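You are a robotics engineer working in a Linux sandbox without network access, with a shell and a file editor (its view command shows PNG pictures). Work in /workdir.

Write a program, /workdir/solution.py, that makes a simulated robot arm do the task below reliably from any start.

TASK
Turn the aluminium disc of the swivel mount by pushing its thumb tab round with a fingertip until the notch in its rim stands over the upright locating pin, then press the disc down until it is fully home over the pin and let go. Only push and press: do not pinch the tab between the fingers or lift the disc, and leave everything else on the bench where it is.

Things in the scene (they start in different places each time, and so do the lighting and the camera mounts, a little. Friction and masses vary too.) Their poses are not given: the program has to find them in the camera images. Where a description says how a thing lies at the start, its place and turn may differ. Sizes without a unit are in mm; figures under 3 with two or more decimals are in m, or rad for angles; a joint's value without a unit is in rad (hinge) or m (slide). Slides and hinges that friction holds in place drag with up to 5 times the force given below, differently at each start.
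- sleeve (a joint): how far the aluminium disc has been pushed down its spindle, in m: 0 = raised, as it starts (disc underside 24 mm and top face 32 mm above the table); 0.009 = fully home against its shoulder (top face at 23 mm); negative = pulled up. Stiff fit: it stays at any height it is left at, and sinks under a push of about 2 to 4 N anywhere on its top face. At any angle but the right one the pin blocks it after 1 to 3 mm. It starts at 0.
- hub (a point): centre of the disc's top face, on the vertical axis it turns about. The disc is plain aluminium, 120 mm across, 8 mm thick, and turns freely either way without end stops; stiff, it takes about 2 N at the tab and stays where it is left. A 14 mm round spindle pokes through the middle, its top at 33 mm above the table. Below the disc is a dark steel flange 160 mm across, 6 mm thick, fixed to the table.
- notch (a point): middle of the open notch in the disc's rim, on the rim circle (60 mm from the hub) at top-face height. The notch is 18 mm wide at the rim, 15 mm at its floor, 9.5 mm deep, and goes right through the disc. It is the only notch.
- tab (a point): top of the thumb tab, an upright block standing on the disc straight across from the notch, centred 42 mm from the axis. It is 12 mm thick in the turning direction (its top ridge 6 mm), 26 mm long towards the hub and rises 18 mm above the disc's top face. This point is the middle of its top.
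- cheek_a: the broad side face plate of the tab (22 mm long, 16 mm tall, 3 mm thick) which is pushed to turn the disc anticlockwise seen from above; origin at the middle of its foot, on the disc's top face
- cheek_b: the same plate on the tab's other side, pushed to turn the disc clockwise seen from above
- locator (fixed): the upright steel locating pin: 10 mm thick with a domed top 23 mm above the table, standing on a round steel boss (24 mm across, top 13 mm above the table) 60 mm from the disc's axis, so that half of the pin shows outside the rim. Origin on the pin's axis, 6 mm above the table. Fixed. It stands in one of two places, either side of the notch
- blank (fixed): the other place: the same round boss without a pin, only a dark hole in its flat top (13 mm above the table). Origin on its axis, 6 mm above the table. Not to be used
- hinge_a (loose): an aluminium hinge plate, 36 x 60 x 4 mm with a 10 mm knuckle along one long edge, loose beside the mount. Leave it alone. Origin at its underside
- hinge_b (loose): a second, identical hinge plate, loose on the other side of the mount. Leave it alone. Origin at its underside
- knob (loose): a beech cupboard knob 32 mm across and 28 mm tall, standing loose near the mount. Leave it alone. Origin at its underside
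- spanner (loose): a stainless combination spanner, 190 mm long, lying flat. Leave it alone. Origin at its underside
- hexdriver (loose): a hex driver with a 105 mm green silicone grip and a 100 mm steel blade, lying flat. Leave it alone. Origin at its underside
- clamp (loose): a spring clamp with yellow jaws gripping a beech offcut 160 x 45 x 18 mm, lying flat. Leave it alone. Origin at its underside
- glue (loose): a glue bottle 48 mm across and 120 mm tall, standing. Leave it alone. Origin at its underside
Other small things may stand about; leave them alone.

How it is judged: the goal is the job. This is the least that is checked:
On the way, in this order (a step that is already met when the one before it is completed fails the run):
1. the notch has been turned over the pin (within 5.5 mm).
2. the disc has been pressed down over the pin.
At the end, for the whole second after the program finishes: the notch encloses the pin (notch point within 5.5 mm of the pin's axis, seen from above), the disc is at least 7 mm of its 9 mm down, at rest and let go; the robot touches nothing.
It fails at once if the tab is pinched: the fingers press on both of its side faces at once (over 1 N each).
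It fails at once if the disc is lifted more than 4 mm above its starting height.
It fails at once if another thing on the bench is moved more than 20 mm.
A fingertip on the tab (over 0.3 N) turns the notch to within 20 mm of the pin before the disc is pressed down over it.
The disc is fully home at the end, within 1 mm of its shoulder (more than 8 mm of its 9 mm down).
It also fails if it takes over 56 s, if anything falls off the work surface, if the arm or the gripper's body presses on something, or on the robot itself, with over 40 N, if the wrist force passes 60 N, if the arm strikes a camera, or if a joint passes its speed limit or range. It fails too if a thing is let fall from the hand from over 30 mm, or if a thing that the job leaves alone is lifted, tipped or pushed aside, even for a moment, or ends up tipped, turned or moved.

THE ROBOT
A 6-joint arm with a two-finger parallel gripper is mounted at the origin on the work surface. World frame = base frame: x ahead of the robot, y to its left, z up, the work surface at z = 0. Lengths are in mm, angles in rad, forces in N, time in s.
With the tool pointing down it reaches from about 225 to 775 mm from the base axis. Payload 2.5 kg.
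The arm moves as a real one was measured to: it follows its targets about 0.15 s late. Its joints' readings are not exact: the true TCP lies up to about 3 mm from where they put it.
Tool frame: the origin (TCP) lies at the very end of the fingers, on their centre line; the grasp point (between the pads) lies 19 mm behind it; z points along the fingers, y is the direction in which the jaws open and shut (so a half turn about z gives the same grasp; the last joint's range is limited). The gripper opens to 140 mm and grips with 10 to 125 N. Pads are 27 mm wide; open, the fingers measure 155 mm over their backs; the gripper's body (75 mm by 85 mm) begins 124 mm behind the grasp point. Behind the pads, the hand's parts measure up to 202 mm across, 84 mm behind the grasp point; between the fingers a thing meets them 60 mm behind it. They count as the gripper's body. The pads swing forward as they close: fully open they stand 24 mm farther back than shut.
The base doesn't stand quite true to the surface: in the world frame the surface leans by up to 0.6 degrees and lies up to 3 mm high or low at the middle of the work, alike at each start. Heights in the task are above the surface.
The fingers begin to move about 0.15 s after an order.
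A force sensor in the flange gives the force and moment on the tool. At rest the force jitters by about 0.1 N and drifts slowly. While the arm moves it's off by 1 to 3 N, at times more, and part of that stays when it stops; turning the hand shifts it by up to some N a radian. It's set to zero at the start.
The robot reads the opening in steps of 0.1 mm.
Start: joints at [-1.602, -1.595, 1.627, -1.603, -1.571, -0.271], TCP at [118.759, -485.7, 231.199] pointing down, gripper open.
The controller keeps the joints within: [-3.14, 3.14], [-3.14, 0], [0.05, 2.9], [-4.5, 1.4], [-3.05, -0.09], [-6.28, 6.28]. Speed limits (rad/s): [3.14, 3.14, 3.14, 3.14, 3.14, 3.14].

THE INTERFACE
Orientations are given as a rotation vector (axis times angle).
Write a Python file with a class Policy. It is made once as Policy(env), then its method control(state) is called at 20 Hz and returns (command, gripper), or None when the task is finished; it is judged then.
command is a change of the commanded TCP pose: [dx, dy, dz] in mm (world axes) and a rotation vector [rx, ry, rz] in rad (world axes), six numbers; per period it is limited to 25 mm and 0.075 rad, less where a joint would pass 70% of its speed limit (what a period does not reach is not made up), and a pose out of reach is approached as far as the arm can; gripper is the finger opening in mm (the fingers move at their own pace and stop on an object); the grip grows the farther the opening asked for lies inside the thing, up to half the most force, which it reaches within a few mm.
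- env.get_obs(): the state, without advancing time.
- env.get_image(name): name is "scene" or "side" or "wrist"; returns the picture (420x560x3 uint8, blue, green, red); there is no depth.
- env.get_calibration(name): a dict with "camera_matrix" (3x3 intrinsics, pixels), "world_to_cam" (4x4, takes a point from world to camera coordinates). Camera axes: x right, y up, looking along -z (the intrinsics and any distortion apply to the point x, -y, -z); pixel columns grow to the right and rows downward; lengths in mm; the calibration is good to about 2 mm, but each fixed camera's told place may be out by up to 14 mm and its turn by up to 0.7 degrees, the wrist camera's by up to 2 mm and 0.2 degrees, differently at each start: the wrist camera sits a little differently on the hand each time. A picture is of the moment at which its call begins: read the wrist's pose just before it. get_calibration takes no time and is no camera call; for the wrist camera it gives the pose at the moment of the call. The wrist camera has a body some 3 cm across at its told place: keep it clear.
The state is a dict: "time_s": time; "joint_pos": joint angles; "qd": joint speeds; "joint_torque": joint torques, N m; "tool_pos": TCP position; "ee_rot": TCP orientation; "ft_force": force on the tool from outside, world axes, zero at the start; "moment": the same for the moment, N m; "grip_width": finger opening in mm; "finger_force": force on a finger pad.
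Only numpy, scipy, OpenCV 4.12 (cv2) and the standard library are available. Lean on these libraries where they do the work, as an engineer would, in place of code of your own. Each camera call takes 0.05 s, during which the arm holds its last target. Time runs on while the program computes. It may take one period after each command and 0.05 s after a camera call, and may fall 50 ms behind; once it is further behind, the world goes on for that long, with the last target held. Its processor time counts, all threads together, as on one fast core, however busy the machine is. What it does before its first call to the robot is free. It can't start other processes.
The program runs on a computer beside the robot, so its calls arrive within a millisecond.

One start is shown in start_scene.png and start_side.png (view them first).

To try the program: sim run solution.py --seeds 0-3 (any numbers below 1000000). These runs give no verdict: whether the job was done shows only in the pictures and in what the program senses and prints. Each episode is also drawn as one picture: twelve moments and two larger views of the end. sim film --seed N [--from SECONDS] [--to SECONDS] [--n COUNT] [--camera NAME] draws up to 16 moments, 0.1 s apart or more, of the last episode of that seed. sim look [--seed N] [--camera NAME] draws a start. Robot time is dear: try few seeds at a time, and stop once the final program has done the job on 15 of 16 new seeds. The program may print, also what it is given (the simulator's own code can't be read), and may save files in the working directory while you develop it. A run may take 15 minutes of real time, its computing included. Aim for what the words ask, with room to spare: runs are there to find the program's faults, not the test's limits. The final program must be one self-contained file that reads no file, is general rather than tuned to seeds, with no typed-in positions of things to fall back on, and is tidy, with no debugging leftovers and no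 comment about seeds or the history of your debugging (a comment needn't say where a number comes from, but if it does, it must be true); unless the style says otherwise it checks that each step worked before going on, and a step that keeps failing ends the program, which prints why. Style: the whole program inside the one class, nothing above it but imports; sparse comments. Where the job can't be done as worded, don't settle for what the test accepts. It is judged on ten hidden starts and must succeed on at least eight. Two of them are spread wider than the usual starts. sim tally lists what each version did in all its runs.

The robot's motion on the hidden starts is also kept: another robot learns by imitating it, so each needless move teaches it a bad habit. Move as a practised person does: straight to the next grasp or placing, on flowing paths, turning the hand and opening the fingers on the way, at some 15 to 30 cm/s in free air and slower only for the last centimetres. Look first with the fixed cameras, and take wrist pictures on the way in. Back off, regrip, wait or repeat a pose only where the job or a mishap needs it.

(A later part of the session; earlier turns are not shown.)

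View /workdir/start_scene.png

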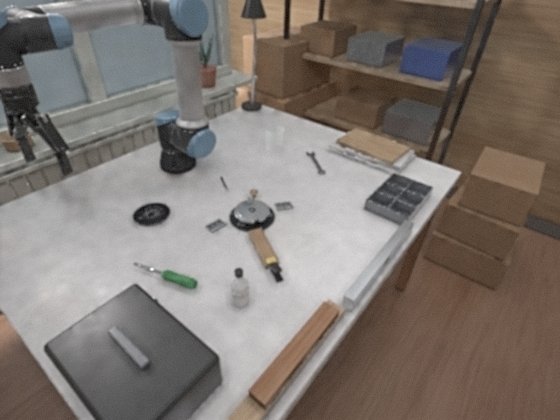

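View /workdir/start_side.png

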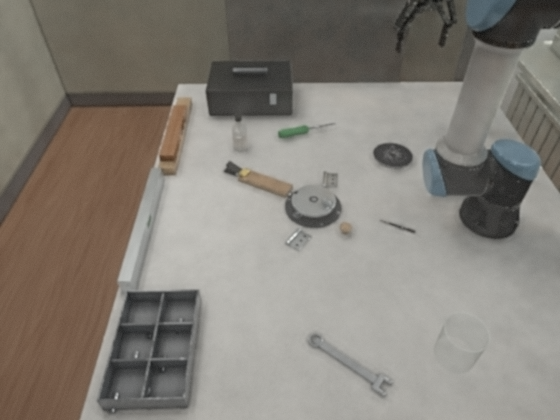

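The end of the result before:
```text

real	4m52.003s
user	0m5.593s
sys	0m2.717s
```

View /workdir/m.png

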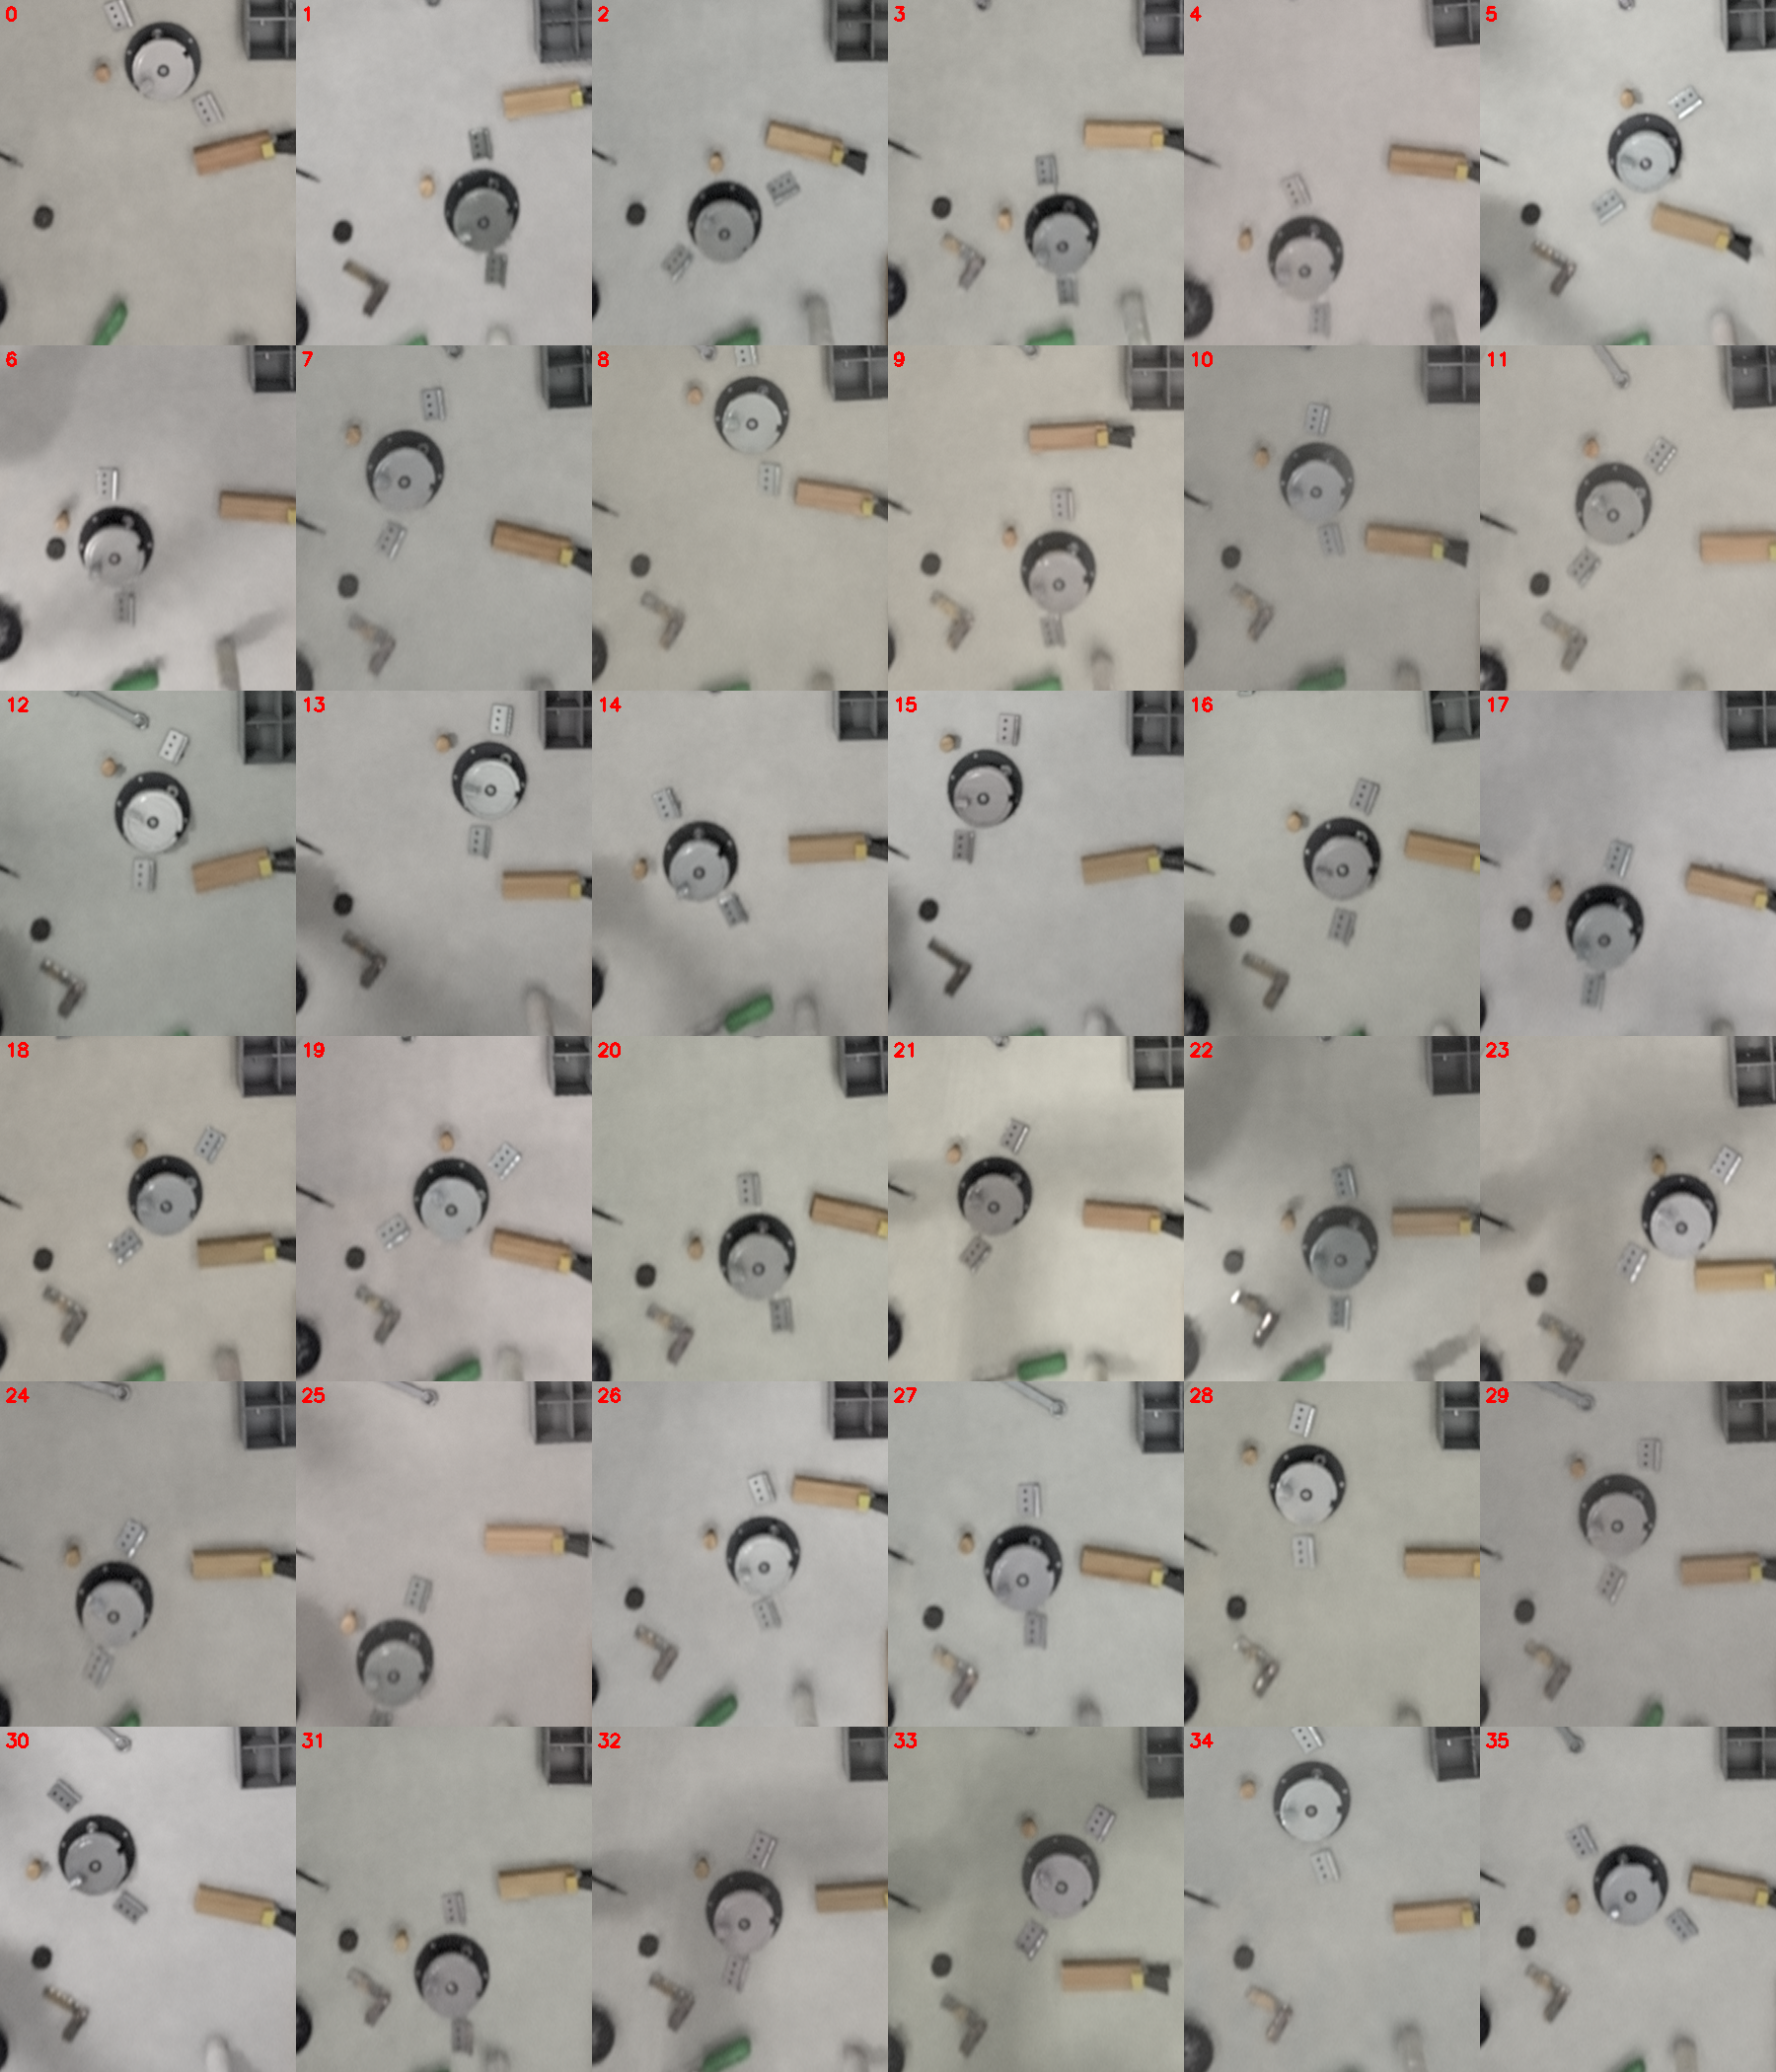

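```bash
cd /workdir; cat > fx.py <<'E'
import numpy as np,cv2
def project(cal,P):
    M=cal['camera_matrix']@np.diag([1,-1,-1.])@cal['world_to_cam'][:3]
    p=P@M[:,:3].T+M[:,3]
    return (p[...,:2]/p[...,2:]).astype('f4')
def score(cal,im,xs,ys):
    g=np.log(cv2.GaussianBlur(cv2.cvtColor(im,cv2.COLOR_BGR2GRAY).astype('f4'),(0,0),.6)+10)
    X,Y=np.meshgrid(xs,ys);step=xs[1]-xs[0]
    eye=np.linalg.inv(cal['world_to_cam'])[:3,3]
    face=np.arctan2(eye[1]-ys.mean(),eye[0]-xs.mean())
    out=[]
    for z,rd,rb,span in((4,73,88,1.7),(32,69,52,1.2)):
        top=cv2.remap(g,project(cal,np.dstack([X,Y,X*0+z])),None,cv2.INTER_LINEAR,borderMode=cv2.BORDER_REPLICATE)
        sh=lambda r,a:cv2.warpAffine(top,np.array([[1,0,-r*np.cos(a)/step],[0,1,-r*np.sin(a)/step]]),top.shape[::-1],borderMode=cv2.BORDER_REPLICATE)
        out.append(np.mean([np.clip(sh(rb,a)-sh(rd,a),-.3,.3) for a in face+np.linspace(-span,span,18)],0)/.3)
    return np.minimum(*out)*.5+(out[0]+out[1])*.25
def find(views):
    xs=np.arange(120,900,4.);ys=np.arange(-520,520,4.)
    S=[score(c,i,xs,ys) for c,i in views]
    k=cv2.getStructuringElement(cv2.MORPH_ELLIPSE,(15,15))
    J=sum(cv2.dilate(s.astype('f4'),k)+.2*s for s in S)/2.4
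    i,j=np.unravel_index(J.argmax(),J.shape)
    m=np.hypot(xs[None]-xs[j],ys[:,None]-ys[i])
    pk=[np.unravel_index(np.where(m<60,s,-9).argmax(),s.shape) for s in S]
    return [(xs[b],ys[a],round(float(s[a,b]),2)) for (a,b),s in zip(pk,S)],J.max(),J[m>100].max()
if __name__=='__main__':
    import pickle,glob,time
    d=pickle.load(open(sorted(glob.glob('d/f_*'))[0],'rb'))
    for s in range(36):
        t=time.process_time()
        r=find([(d[n][0],cv2.imread(f'L/{s}_{n}.png')) for n in('scene','side')])
        print(s,np.array(r[0]).tolist(),round(r[1],2),round(r[2],2),round(time.process_time()-t,3))
E
python3 fx.py
```

```text
0 [[572.0, 228.0, 1.0], [576.0, 220.0, 1.0]] 1.0 0.34 0.24
1 [[624.0, -80.0, 0.95], [624.0, -72.0, 1.0]] 0.97 0.47 0.202
2 [[504.0, -104.0, 1.0], [520.0, -100.0, 1.0]] 0.99 0.42 0.202
3 [[564.0, -144.0, 1.0], [600.0, -124.0, 1.0]] 0.92 0.41 0.19
4 [[464.0, -212.0, 1.0], [496.0, -168.0, 1.0]] 0.87 0.44 0.186
5 [[568.0, 8.0, 0.93], [584.0, 36.0, 1.0]] 0.9 0.44 0.193
6 [[460.0, -108.0, 1.0], [484.0, -60.0, 1.0]] 0.88 0.42 0.18
7 [[436.0, 132.0, 0.99], [468.0, 96.0, 1.0]] 0.87 0.35 0.206
8 [[604.0, 192.0, 1.0], [572.0, 208.0, 1.0]] 0.91 0.48 0.197
9 [[588.0, -132.0, 1.0], [592.0, -104.0, 1.0]] 0.94 0.49 0.193
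10 [[484.0, 64.0, 1.0], [516.0, 72.0, 0.99]] 0.92 0.37 0.208
11 [[504.0, 52.0, 1.0], [524.0, 32.0, 0.98]] 0.93 0.39 0.194
12 [[572.0, 124.0, 0.94], [560.0, 100.0, 1.0]] 0.93 0.4 0.199
13 [[652.0, 148.0, 1.0], [640.0, 160.0, 1.0]] 0.97 0.49 0.194
14 [[436.0, -20.0, 0.99], [468.0, 4.0, 1.0]] 0.9 0.41 0.19
15 [[440.0, 136.0, 0.98], [448.0, 148.0, 1.0]] 0.97 0.47 0.185
16 [[544.0, 0.0, 0.81], [572.0, 8.0, 1.0]] 0.84 0.41 0.197
17 [[500.0, -120.0, 1.0], [504.0, -120.0, 1.0]] 1.0 0.47 0.21
18 [[592.0, 32.0, 1.0], [584.0, 32.0, 1.0]] 1.0 0.41 0.212
19 [[540.0, 0.0, 1.0], [560.0, 20.0, 1.0]] 0.94 0.48 0.207
20 [[544.0, -96.0, 1.0], [580.0, -92.0, 1.0]] 0.9 0.41 0.189
21 [[440.0, -4.0, 1.0], [468.0, 24.0, 1.0]] 0.92 0.41 0.197
22 [[556.0, -88.0, 1.0], [568.0, -72.0, 0.99]] 0.98 0.46 0.197
23 [[652.0, 4.0, 1.0], [656.0, -16.0, 1.0]] 0.99 0.43 0.191
24 [[460.0, -84.0, 1.0], [484.0, -100.0, 1.0]] 0.95 0.49 0.199
25 [[456.0, -196.0, 0.9], [448.0, -212.0, 1.0]] 0.92 0.45 0.213
26 [[608.0, -12.0, 1.0], [596.0, -8.0, 1.0]] 0.99 0.45 0.203
27 [[532.0, -8.0, 0.99], [524.0, -28.0, 1.0]] 0.97 0.42 0.182
28 [[504.0, 124.0, 0.98], [496.0, 136.0, 1.0]] 0.97 0.43 0.196
29 [[544.0, 84.0, 1.0], [532.0, 76.0, 1.0]] 0.99 0.4 0.204
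30 [[476.0, 76.0, 1.0], [444.0, 96.0, 0.99]] 0.94 0.51 0.223
31 [[556.0, -156.0, 1.0], [564.0, -148.0, 1.0]] 1.0 0.35 0.202
32 [[504.0, -24.0, 1.0], [560.0, -28.0, 1.0]] 0.89 0.37 0.198
33 [[572.0, 56.0, 1.0], [596.0, 48.0, 1.0]] 0.95 0.33 0.19
34 [[464.0, 192.0, 1.0], [504.0, 196.0, 1.0]] 0.9 0.37 0.223
35 [[552.0, -16.0, 1.0], [552.0, 28.0, 1.0]] 0.93 0.5 0.206
```

```bash
cd /workdir; (sed '/^if __name__/,$d' fx.py; cat <<'E'
import pickle,time
from scipy.spatial.transform import Rotation as R
class Policy:
    def __init__(s,env):
        s.env=env;s.g=s.run();s.log=[]
    def control(s,st):
        s.st=st
        r=next(s.g,None)
        if r is None: pickle.dump(s.log,open(f'/workdir/d/w_{int(time.time()*1000)}.pkl','wb'))
        return r
    def snap(s,tag):
        st=s.env.get_obs();c=s.env.get_calibration('wrist');s.log.append((tag,st,c,s.env.get_image('wrist')))
    def move(s,q,T,snaps=()):
        q0=s.q.copy();n=int(T*20)
        for i in range(1,n+1):
            u=i/n;u=u*u*(3-2*u)
            t=q0+(q-q0)*u;d=t-s.q;s.q=t
            if i in [int(n*f) for f in snaps]: s.snap('mv')
            yield np.r_[d[:3],0,0,d[3]],0
    def run(s):
        e=s.env
        v=[(e.get_calibration(n),e.get_image(n)) for n in('scene','side')]
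        s.log.append(('fixed',s.st,v,None))
        r=find(v);print(r)
        h=np.mean(r[0],0)[:2]
        x=R.from_rotvec(s.st['ee_rot']).as_matrix()[:,0]
        s.q=np.r_[s.st['tool_pos'],np.arctan2(x[1],x[0])]
        yield from s.move(np.r_[h[0]-50,h[1],150,0],3,(.7,.8,.9))
        for i in range(8): yield np.zeros(6),0
        s.snap('hi')
        yield from s.move(np.r_[h[0]-50,h[1],68,0],.8,(.5,))
        for i in range(8): yield np.zeros(6),0
        s.snap('lo')
E
) > probe1.py; time sim run probe1.py --seeds 0-5; ls d
```

```text
seed 0: ran (6.3 s)
  peaks (forces smoothed over 0.04 s; joint_speed as a share of its limit): {'wrist_N': 2.14, 'joint_speed': 0.39}
  printed:
    ([(np.float64(572.0), np.float64(228.0), 1.0), (np.float64(576.0), np.float64(220.0), 1.0)], np.float32(1.0000001), np.float32(0.33708915))
seed 1: ran (6.3 s)
  peaks (forces smoothed over 0.04 s; joint_speed as a share of its limit): {'wrist_N': 1.65, 'joint_speed': 0.22}
  printed:
    ([(np.float64(640.0), np.float64(-96.0), 0.95), (np.float64(620.0), np.float64(-76.0), 1.0)], np.float32(0.9376319), np.float32(0.45296508))
seed 2: ran (6.3 s)
  peaks (forces smoothed over 0.04 s; joint_speed as a share of its limit): {'wrist_N': 1.42, 'joint_speed': 0.2}
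  printed:
    ([(np.float64(520.0), np.float64(-116.0), 1.0), (np.float64(540.0), np.float64(-100.0), 1.0)], np.float32(0.9564134), np.float32(0.45162955))
seed 3: ran (6.3 s)
  peaks (forces smoothed over 0.04 s; joint_speed as a share of its limit): {'wrist_N': 1.44, 'joint_speed': 0.19}
  printed:
    ([(np.float64(592.0), np.float64(-172.0), 1.0), (np.float64(592.0), np.float64(-168.0), 1.0)], np.float32(1.0000001), np.float32(0.4803678))
seed 4: ran (6.3 s)
  peaks (forces smoothed over 0.04 s; joint_speed as a share of its limit): {'wrist_N': 1.14, 'joint_speed': 0.15}
  printed:
    ([(np.float64(440.0), np.float64(-196.0), 1.0), (np.float64(464.0), np.float64(-188.0), 1.0)], np.float32(0.9736625), np.float32(0.43153125))
seed 5: ran (6.3 s)
  peaks (forces smoothed over 0.04 s; joint_speed as a share of its limit): {'wrist_N': 1.72, 'joint_speed': 0.26}
  printed:
    ([(np.float64(588.0), np.float64(-4.0), 0.93), (np.float64(576.0), np.float64(16.0), 1.0)], np.float32(0.9374357), np.float32(0.43749684))
seed 0 drawn, picture: /workdir/pics/film_8_0.png
seed 1 drawn, picture: /workdir/pics/film_8_1.png
seed 2 drawn, picture: /workdir/pics/film_8_2.png
seed 3 drawn, picture: /workdir/pics/film_8_3.png
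seed 4 drawn, picture: /workdir/pics/film_8_4.png
seed 5 drawn, picture: /workdir/pics/film_8_5.png
6 run
f_1799216663611.pkl
f_1799216663845.pkl
w_1799217089173.pkl
w_1799217090906.pkl
w_1799217091849.pkl
w_1799217094513.pkl
w_1799217119112.pkl
w_1799217119399.pkl

real	1m10.740s
user	0m0.063s
sys	0m0.029s
```

```bash
cd /workdir; cat > a3.py <<'E'
import pickle,glob,numpy as np,cv2
rows=[]
for f in sorted(glob.glob('d/w_*')):
    L=pickle.load(open(f,'rb'))
    print(f,[(l[0],l[1]['tool_pos'].round(0).tolist()) for l in L[-3:]], L[-1][1]['grip_width'])
    rows.append(np.hstack([L[i][3] for i in (2,4,6)]))
cv2.imwrite('m.png',np.vstack(rows[:3]));cv2.imwrite('m2.png',np.vstack(rows[3:]))
E
python3 a3.py
```

View /workdir/m.png

View /workdir/m2.png

```text
d/w_1799217089173.pkl [('hi', [542.0, -170.0, 150.0]), ('mv', [542.0, -170.0, 135.0]), ('lo', [542.0, -170.0, 68.0])] 0.0
d/w_1799217090906.pkl [('hi', [580.0, -86.0, 150.0]), ('mv', [580.0, -86.0, 135.0]), ('lo', [580.0, -86.0, 68.0])] 0.0
d/w_1799217091849.pkl [('hi', [524.0, 224.0, 150.0]), ('mv', [524.0, 224.0, 135.0]), ('lo', [524.0, 224.0, 68.0])] 0.0
d/w_1799217094513.pkl [('hi', [480.0, -108.0, 150.0]), ('mv', [480.0, -108.0, 135.0]), ('lo', [480.0, -108.0, 68.0])] 0.0
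d/w_1799217119112.pkl [('hi', [402.0, -192.0, 150.0]), ('mv', [402.0, -192.0, 135.0]), ('lo', [402.0, -192.0, 68.0])] 0.0
d/w_1799217119399.pkl [('hi', [532.0, 6.0, 150.0]), ('mv', [532.0, 6.0, 135.0]), ('lo', [532.0, 6.0, 68.0])] 0.0
```

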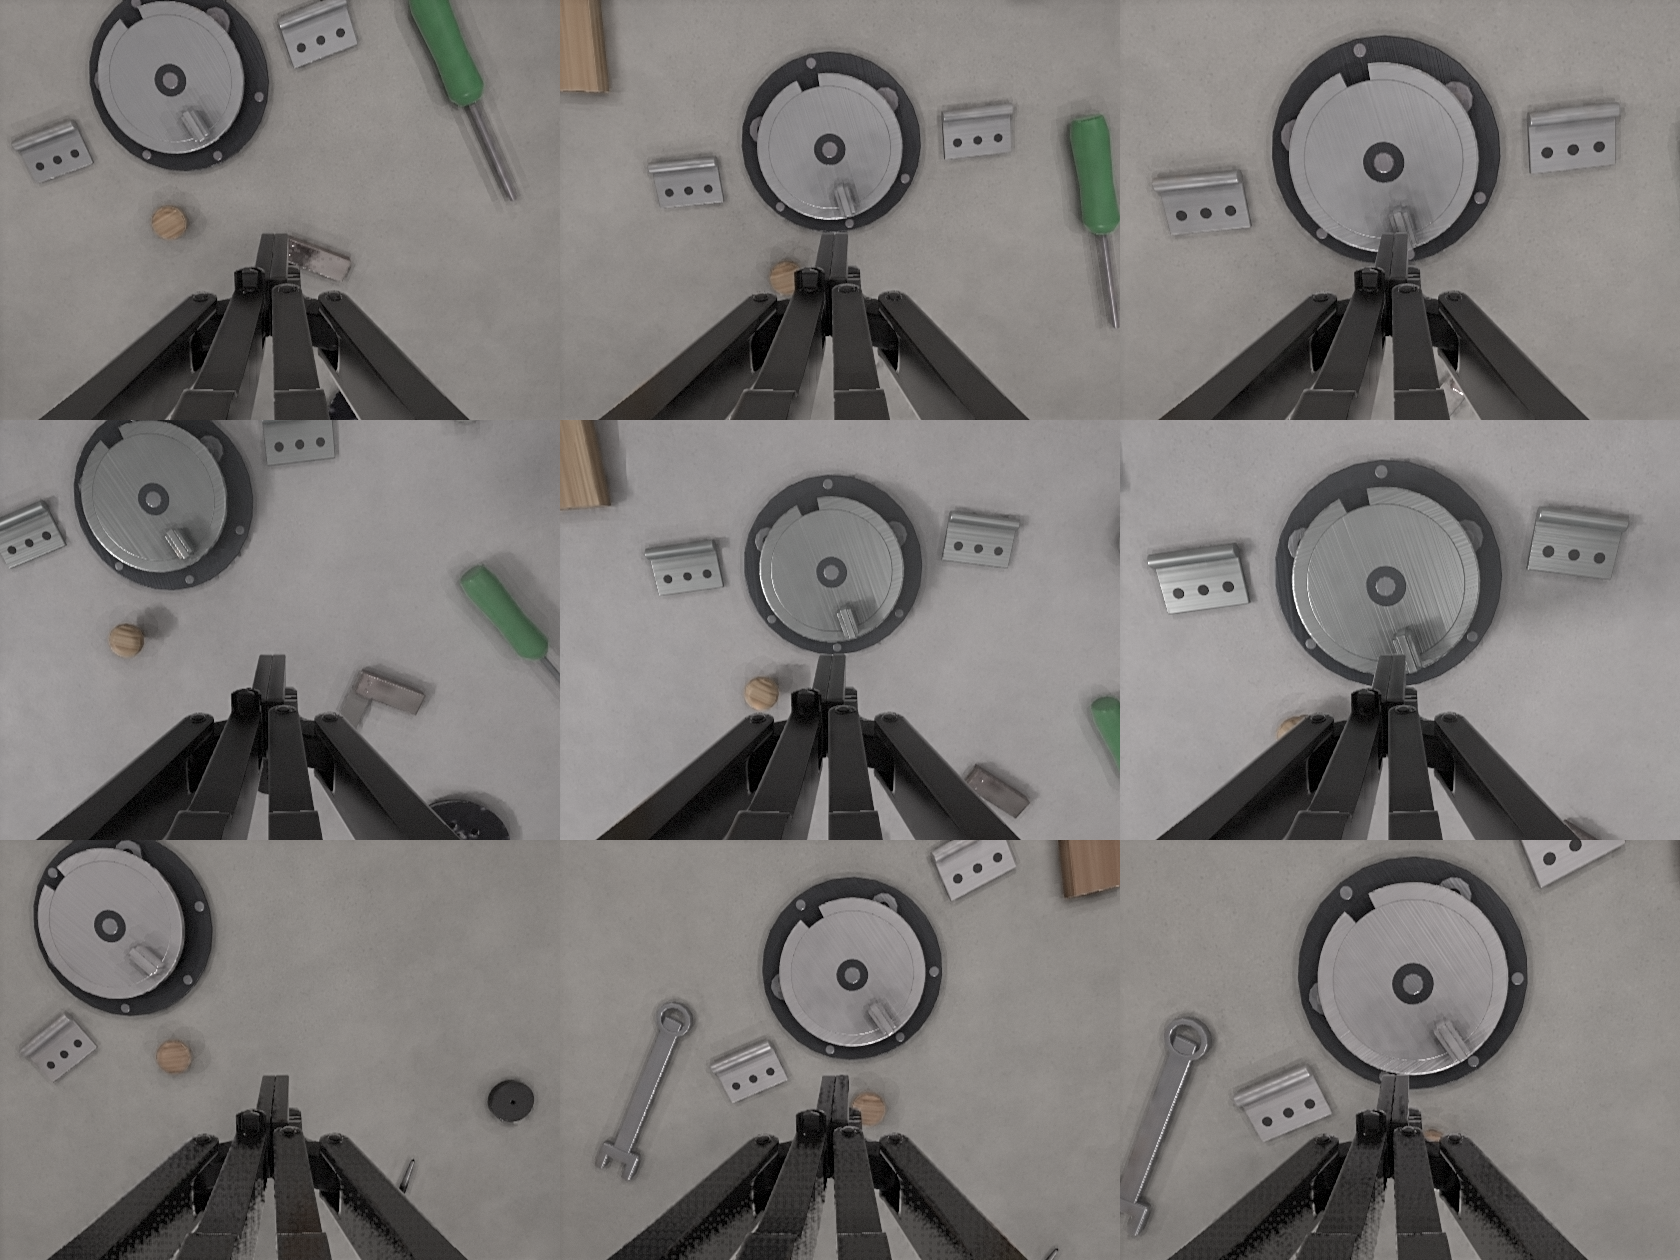

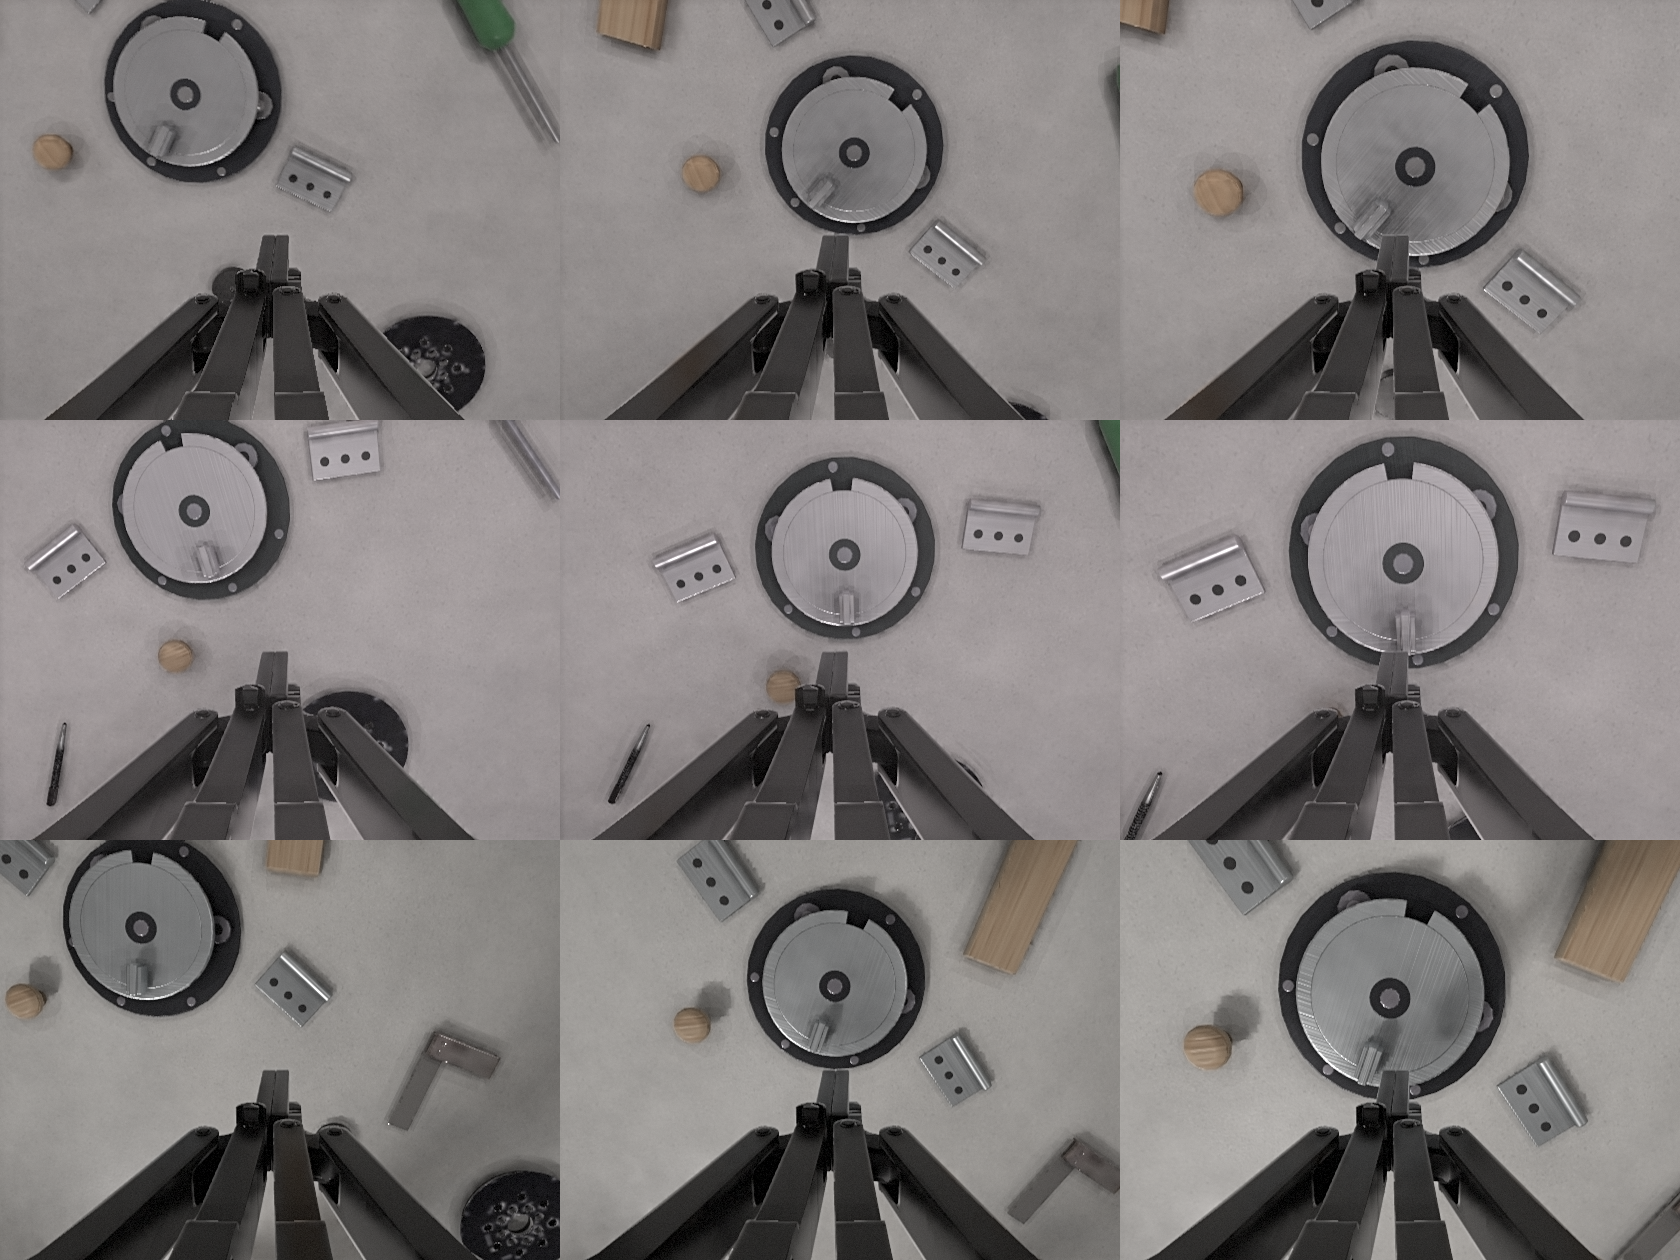

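```bash
cd /workdir; cat > wv.py <<'E'
import numpy as np,cv2
from scipy.optimize import least_squares
from scipy.ndimage import gaussian_filter1d
from fx import project
def eye(cal): return np.linalg.inv(cal['world_to_cam'])[:3,3]
def samp(cal,g,P): return cv2.remap(g,project(cal,P),None,cv2.INTER_CUBIC,borderMode=cv2.BORDER_CONSTANT,borderValue=np.nan)
def polar(c,z,A,Rr):
    return np.dstack([c[0]+np.outer(np.cos(A),Rr),c[1]+np.outer(np.sin(A),Rr),np.full((len(A),len(Rr)),c[2]+z)])
def coarse(cal,g,c):
    o=np.arange(-70,70.1,1);X,Y=np.meshgrid(c[0]+o,c[1]+o)
    t=np.nan_to_num(samp(cal,g,np.dstack([X,Y,X*0+32+c[2]])),nan=100).astype('f4')
    r=np.hypot(*np.meshgrid(np.arange(-20,21),np.arange(-20,21)))
    T=np.where((r>7)&(r<12.5),0,1).astype('f4')
    m=cv2.matchTemplate(t,T,cv2.TM_CCOEFF_NORMED);_,v,_,(j,i)=cv2.minMaxLoc(m)
    return np.array([X[i+20,j+20],Y[i+20,j+20],c[2]]),v
def edges(cal,g,c,z,r,w,sign):
    A=np.radians(np.arange(0,360,3.));Rr=r+np.arange(-w,w+.01,.25)
    p=samp(cal,g,polar(c,z,A,Rr));d=sign*gaussian_filter1d(p,2,axis=1,order=1)
    ok=np.isfinite(d).all(1);d=np.nan_to_num(d);k=d.argmax(1);ok&=(k>0)&(k<len(Rr)-1)&(d.max(1)>1.2)
    P=np.c_[c[0]+np.cos(A)*Rr[k],c[1]+np.sin(A)*Rr[k],A*0+c[2]+z][ok]
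    e=eye(cal);v=P-e
    return v/-v[:,2:]
def fit(cal,g,c):
    e=eye(cal)
    for w in(4,2):
        E=[(edges(cal,g,c,z,r,w,s),z,r) for z,r,s in((32,60,-1),(6,80,1))]
        def res(c,E=E): return np.concatenate([np.linalg.norm(e[:2]+v[:,:2]*(e[2]-c[2]-z)-c[:2],axis=1)-r for v,z,r in E])
        c=least_squares(res,c,loss='cauchy',f_scale=.3).x
    return c,[(np.median(res(c,[x])).round(2).item(),int((abs(res(c,[x]))<.6).sum())) for x in E]
if __name__=='__main__':
    import pickle,glob,fx
    rows=[]
    for f in sorted(glob.glob('d/w_*')):
        L=pickle.load(open(f,'rb'));h=np.r_[np.mean(fx.find(L[0][2])[0],0)[:2],0];print(f,h)
        row=[]
        for tag,st,cal,im in L[2:]:
            g=cv2.cvtColor(im,cv2.COLOR_BGR2GRAY).astype('f4')
            c,v=coarse(cal,g,h);c,q=fit(cal,g,c);print(tag,(eye(cal)-c).round(0),round(v,2),c.round(2),q)
            if len(row)<5:
              p=cv2.remap(im,project(cal,polar(c,13,np.radians(np.arange(130,-130,-.2)),np.arange(82,50,-.2))),None,cv2.INTER_CUBIC).transpose(1,0,2)
              row.append(cv2.convertScaleAbs(p,alpha=1.7))
        rows.append(np.vstack([row[i] for i in(0,1,2,4)]))
    cv2.imwrite('m.png',np.vstack(rows[:3]));cv2.imwrite('m2.png',np.vstack(rows[3:]))
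E
python3 wv.py
```

View /workdir/m.png

View /workdir/m2.png

```text
d/w_1799217089173.pkl [ 592. -170.    0.]
mv [-41. -93. 391.] 0.9 [ 588.69 -160.56   -2.73] [(0.36, 86), (-0.44, 65)]
mv [  5. -50. 385.] 0.92 [ 588.19 -160.8    -4.49] [(0.51, 73), (-0.25, 108)]
hi [ 37. -18. 378.] 0.9 [ 588.19 -161.3    -3.93] [(0.43, 80), (-0.28, 100)]
mv [ 37. -18. 364.] 0.9 [ 588.14 -161.29   -3.99] [(0.47, 79), (-0.27, 104)]
lo [ 37. -17. 296.] 0.88 [ 588.61 -161.61   -3.66] [(0.49, 74), (-0.25, 107)]
d/w_1799217090906.pkl [630. -86.   0.]
mv [ -45. -106.  392.] 0.91 [624.26 -77.49  -3.81] [(0.22, 90), (-0.46, 59)]
mv [  4. -55. 386.] 0.92 [623.9  -78.12  -5.68] [(0.51, 74), (-0.22, 118)]
hi [ 39. -16. 380.] 0.91 [623.84 -78.78  -5.44] [(0.49, 75), (-0.26, 114)]
mv [ 40. -16. 365.] 0.91 [623.84 -78.67  -5.14] [(0.47, 93), (-0.24, 106)]
lo [ 39. -16. 297.] 0.89 [624.24 -78.81  -4.79] [(0.5, 75), (-0.24, 103)]
d/w_1799217091849.pkl [574. 224.   0.]
mv [ -48. -143.  393.] 0.91 [581.51 215.25  -3.72] [(0.24, 99), (-0.38, 63)]
mv [ -5. -60. 386.] 0.93 [581.53 214.64  -5.94] [(0.69, 57), (-0.22, 114)]
hi [ 26.   1. 380.] 0.91 [581.75 213.94  -5.65] [(0.49, 74), (-0.26, 101)]
mv [ 26.   1. 365.] 0.9 [581.71 213.94  -5.37] [(0.47, 77), (-0.27, 104)]
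lo [ 25.   1. 297.] 0.91 [582.17 213.78  -5.17] [(0.47, 74), (-0.26, 107)]
d/w_1799217094513.pkl [ 530. -108.    0.]
mv [-27. -84. 394.] 0.94 [ 523.54 -117.58   -5.92] [(0.79, 37), (-0.25, 88)]
mv [ 12. -35. 386.] 0.94 [ 523.48 -118.6    -5.53] [(0.71, 55), (-0.29, 111)]
hi [ 40.   3. 380.] 0.91 [ 523.26 -119.62   -5.32] [(0.76, 53), (-0.21, 113)]
mv [ 40.   3. 365.] 0.9 [ 523.14 -119.63   -5.21] [(0.49, 70), (-0.28, 104)]
lo [ 40.   3. 297.] 0.88 [ 523.66 -119.69   -4.71] [(0.69, 45), (-0.24, 111)]
d/w_1799217119112.pkl [ 452. -192.    0.]
mv [-29. -76. 393.] 0.9 [ 460.48 -194.94   -4.34] [(0.3, 96), (-0.45, 73)]
mv [  3. -36. 386.] 0.89 [ 460.05 -195.16   -6.07] [(0.55, 71), (-0.21, 114)]
hi [ 25.  -5. 380.] 0.91 [ 460.1  -195.64   -5.72] [(0.49, 74), (-0.24, 111)]
mv [ 25.  -5. 365.] 0.9 [ 460.08 -195.64   -5.82] [(0.55, 75), (-0.23, 116)]
lo [ 25.  -5. 298.] 0.88 [ 460.49 -195.99   -5.41] [(0.56, 67), (-0.19, 115)]
d/w_1799217119399.pkl [582.   6.   0.]
mv [ -42. -119.  395.] 0.9 [580.96  11.09  -6.  ] [(0.59, 56), (-0.27, 78)]
mv [  3. -59. 387.] 0.91 [580.65  10.87  -7.14] [(0.73, 55), (-0.24, 114)]
hi [ 35. -13. 381.] 0.88 [580.75  10.41  -6.83] [(0.71, 50), (-0.25, 116)]
mv [ 35. -14. 366.] 0.87 [580.43  10.59  -6.21] [(0.44, 73), (-0.27, 93)]
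lo [ 34. -13. 298.] 0.88 [581.15  10.43  -6.03] [(0.57, 63), (-0.28, 107)]
```

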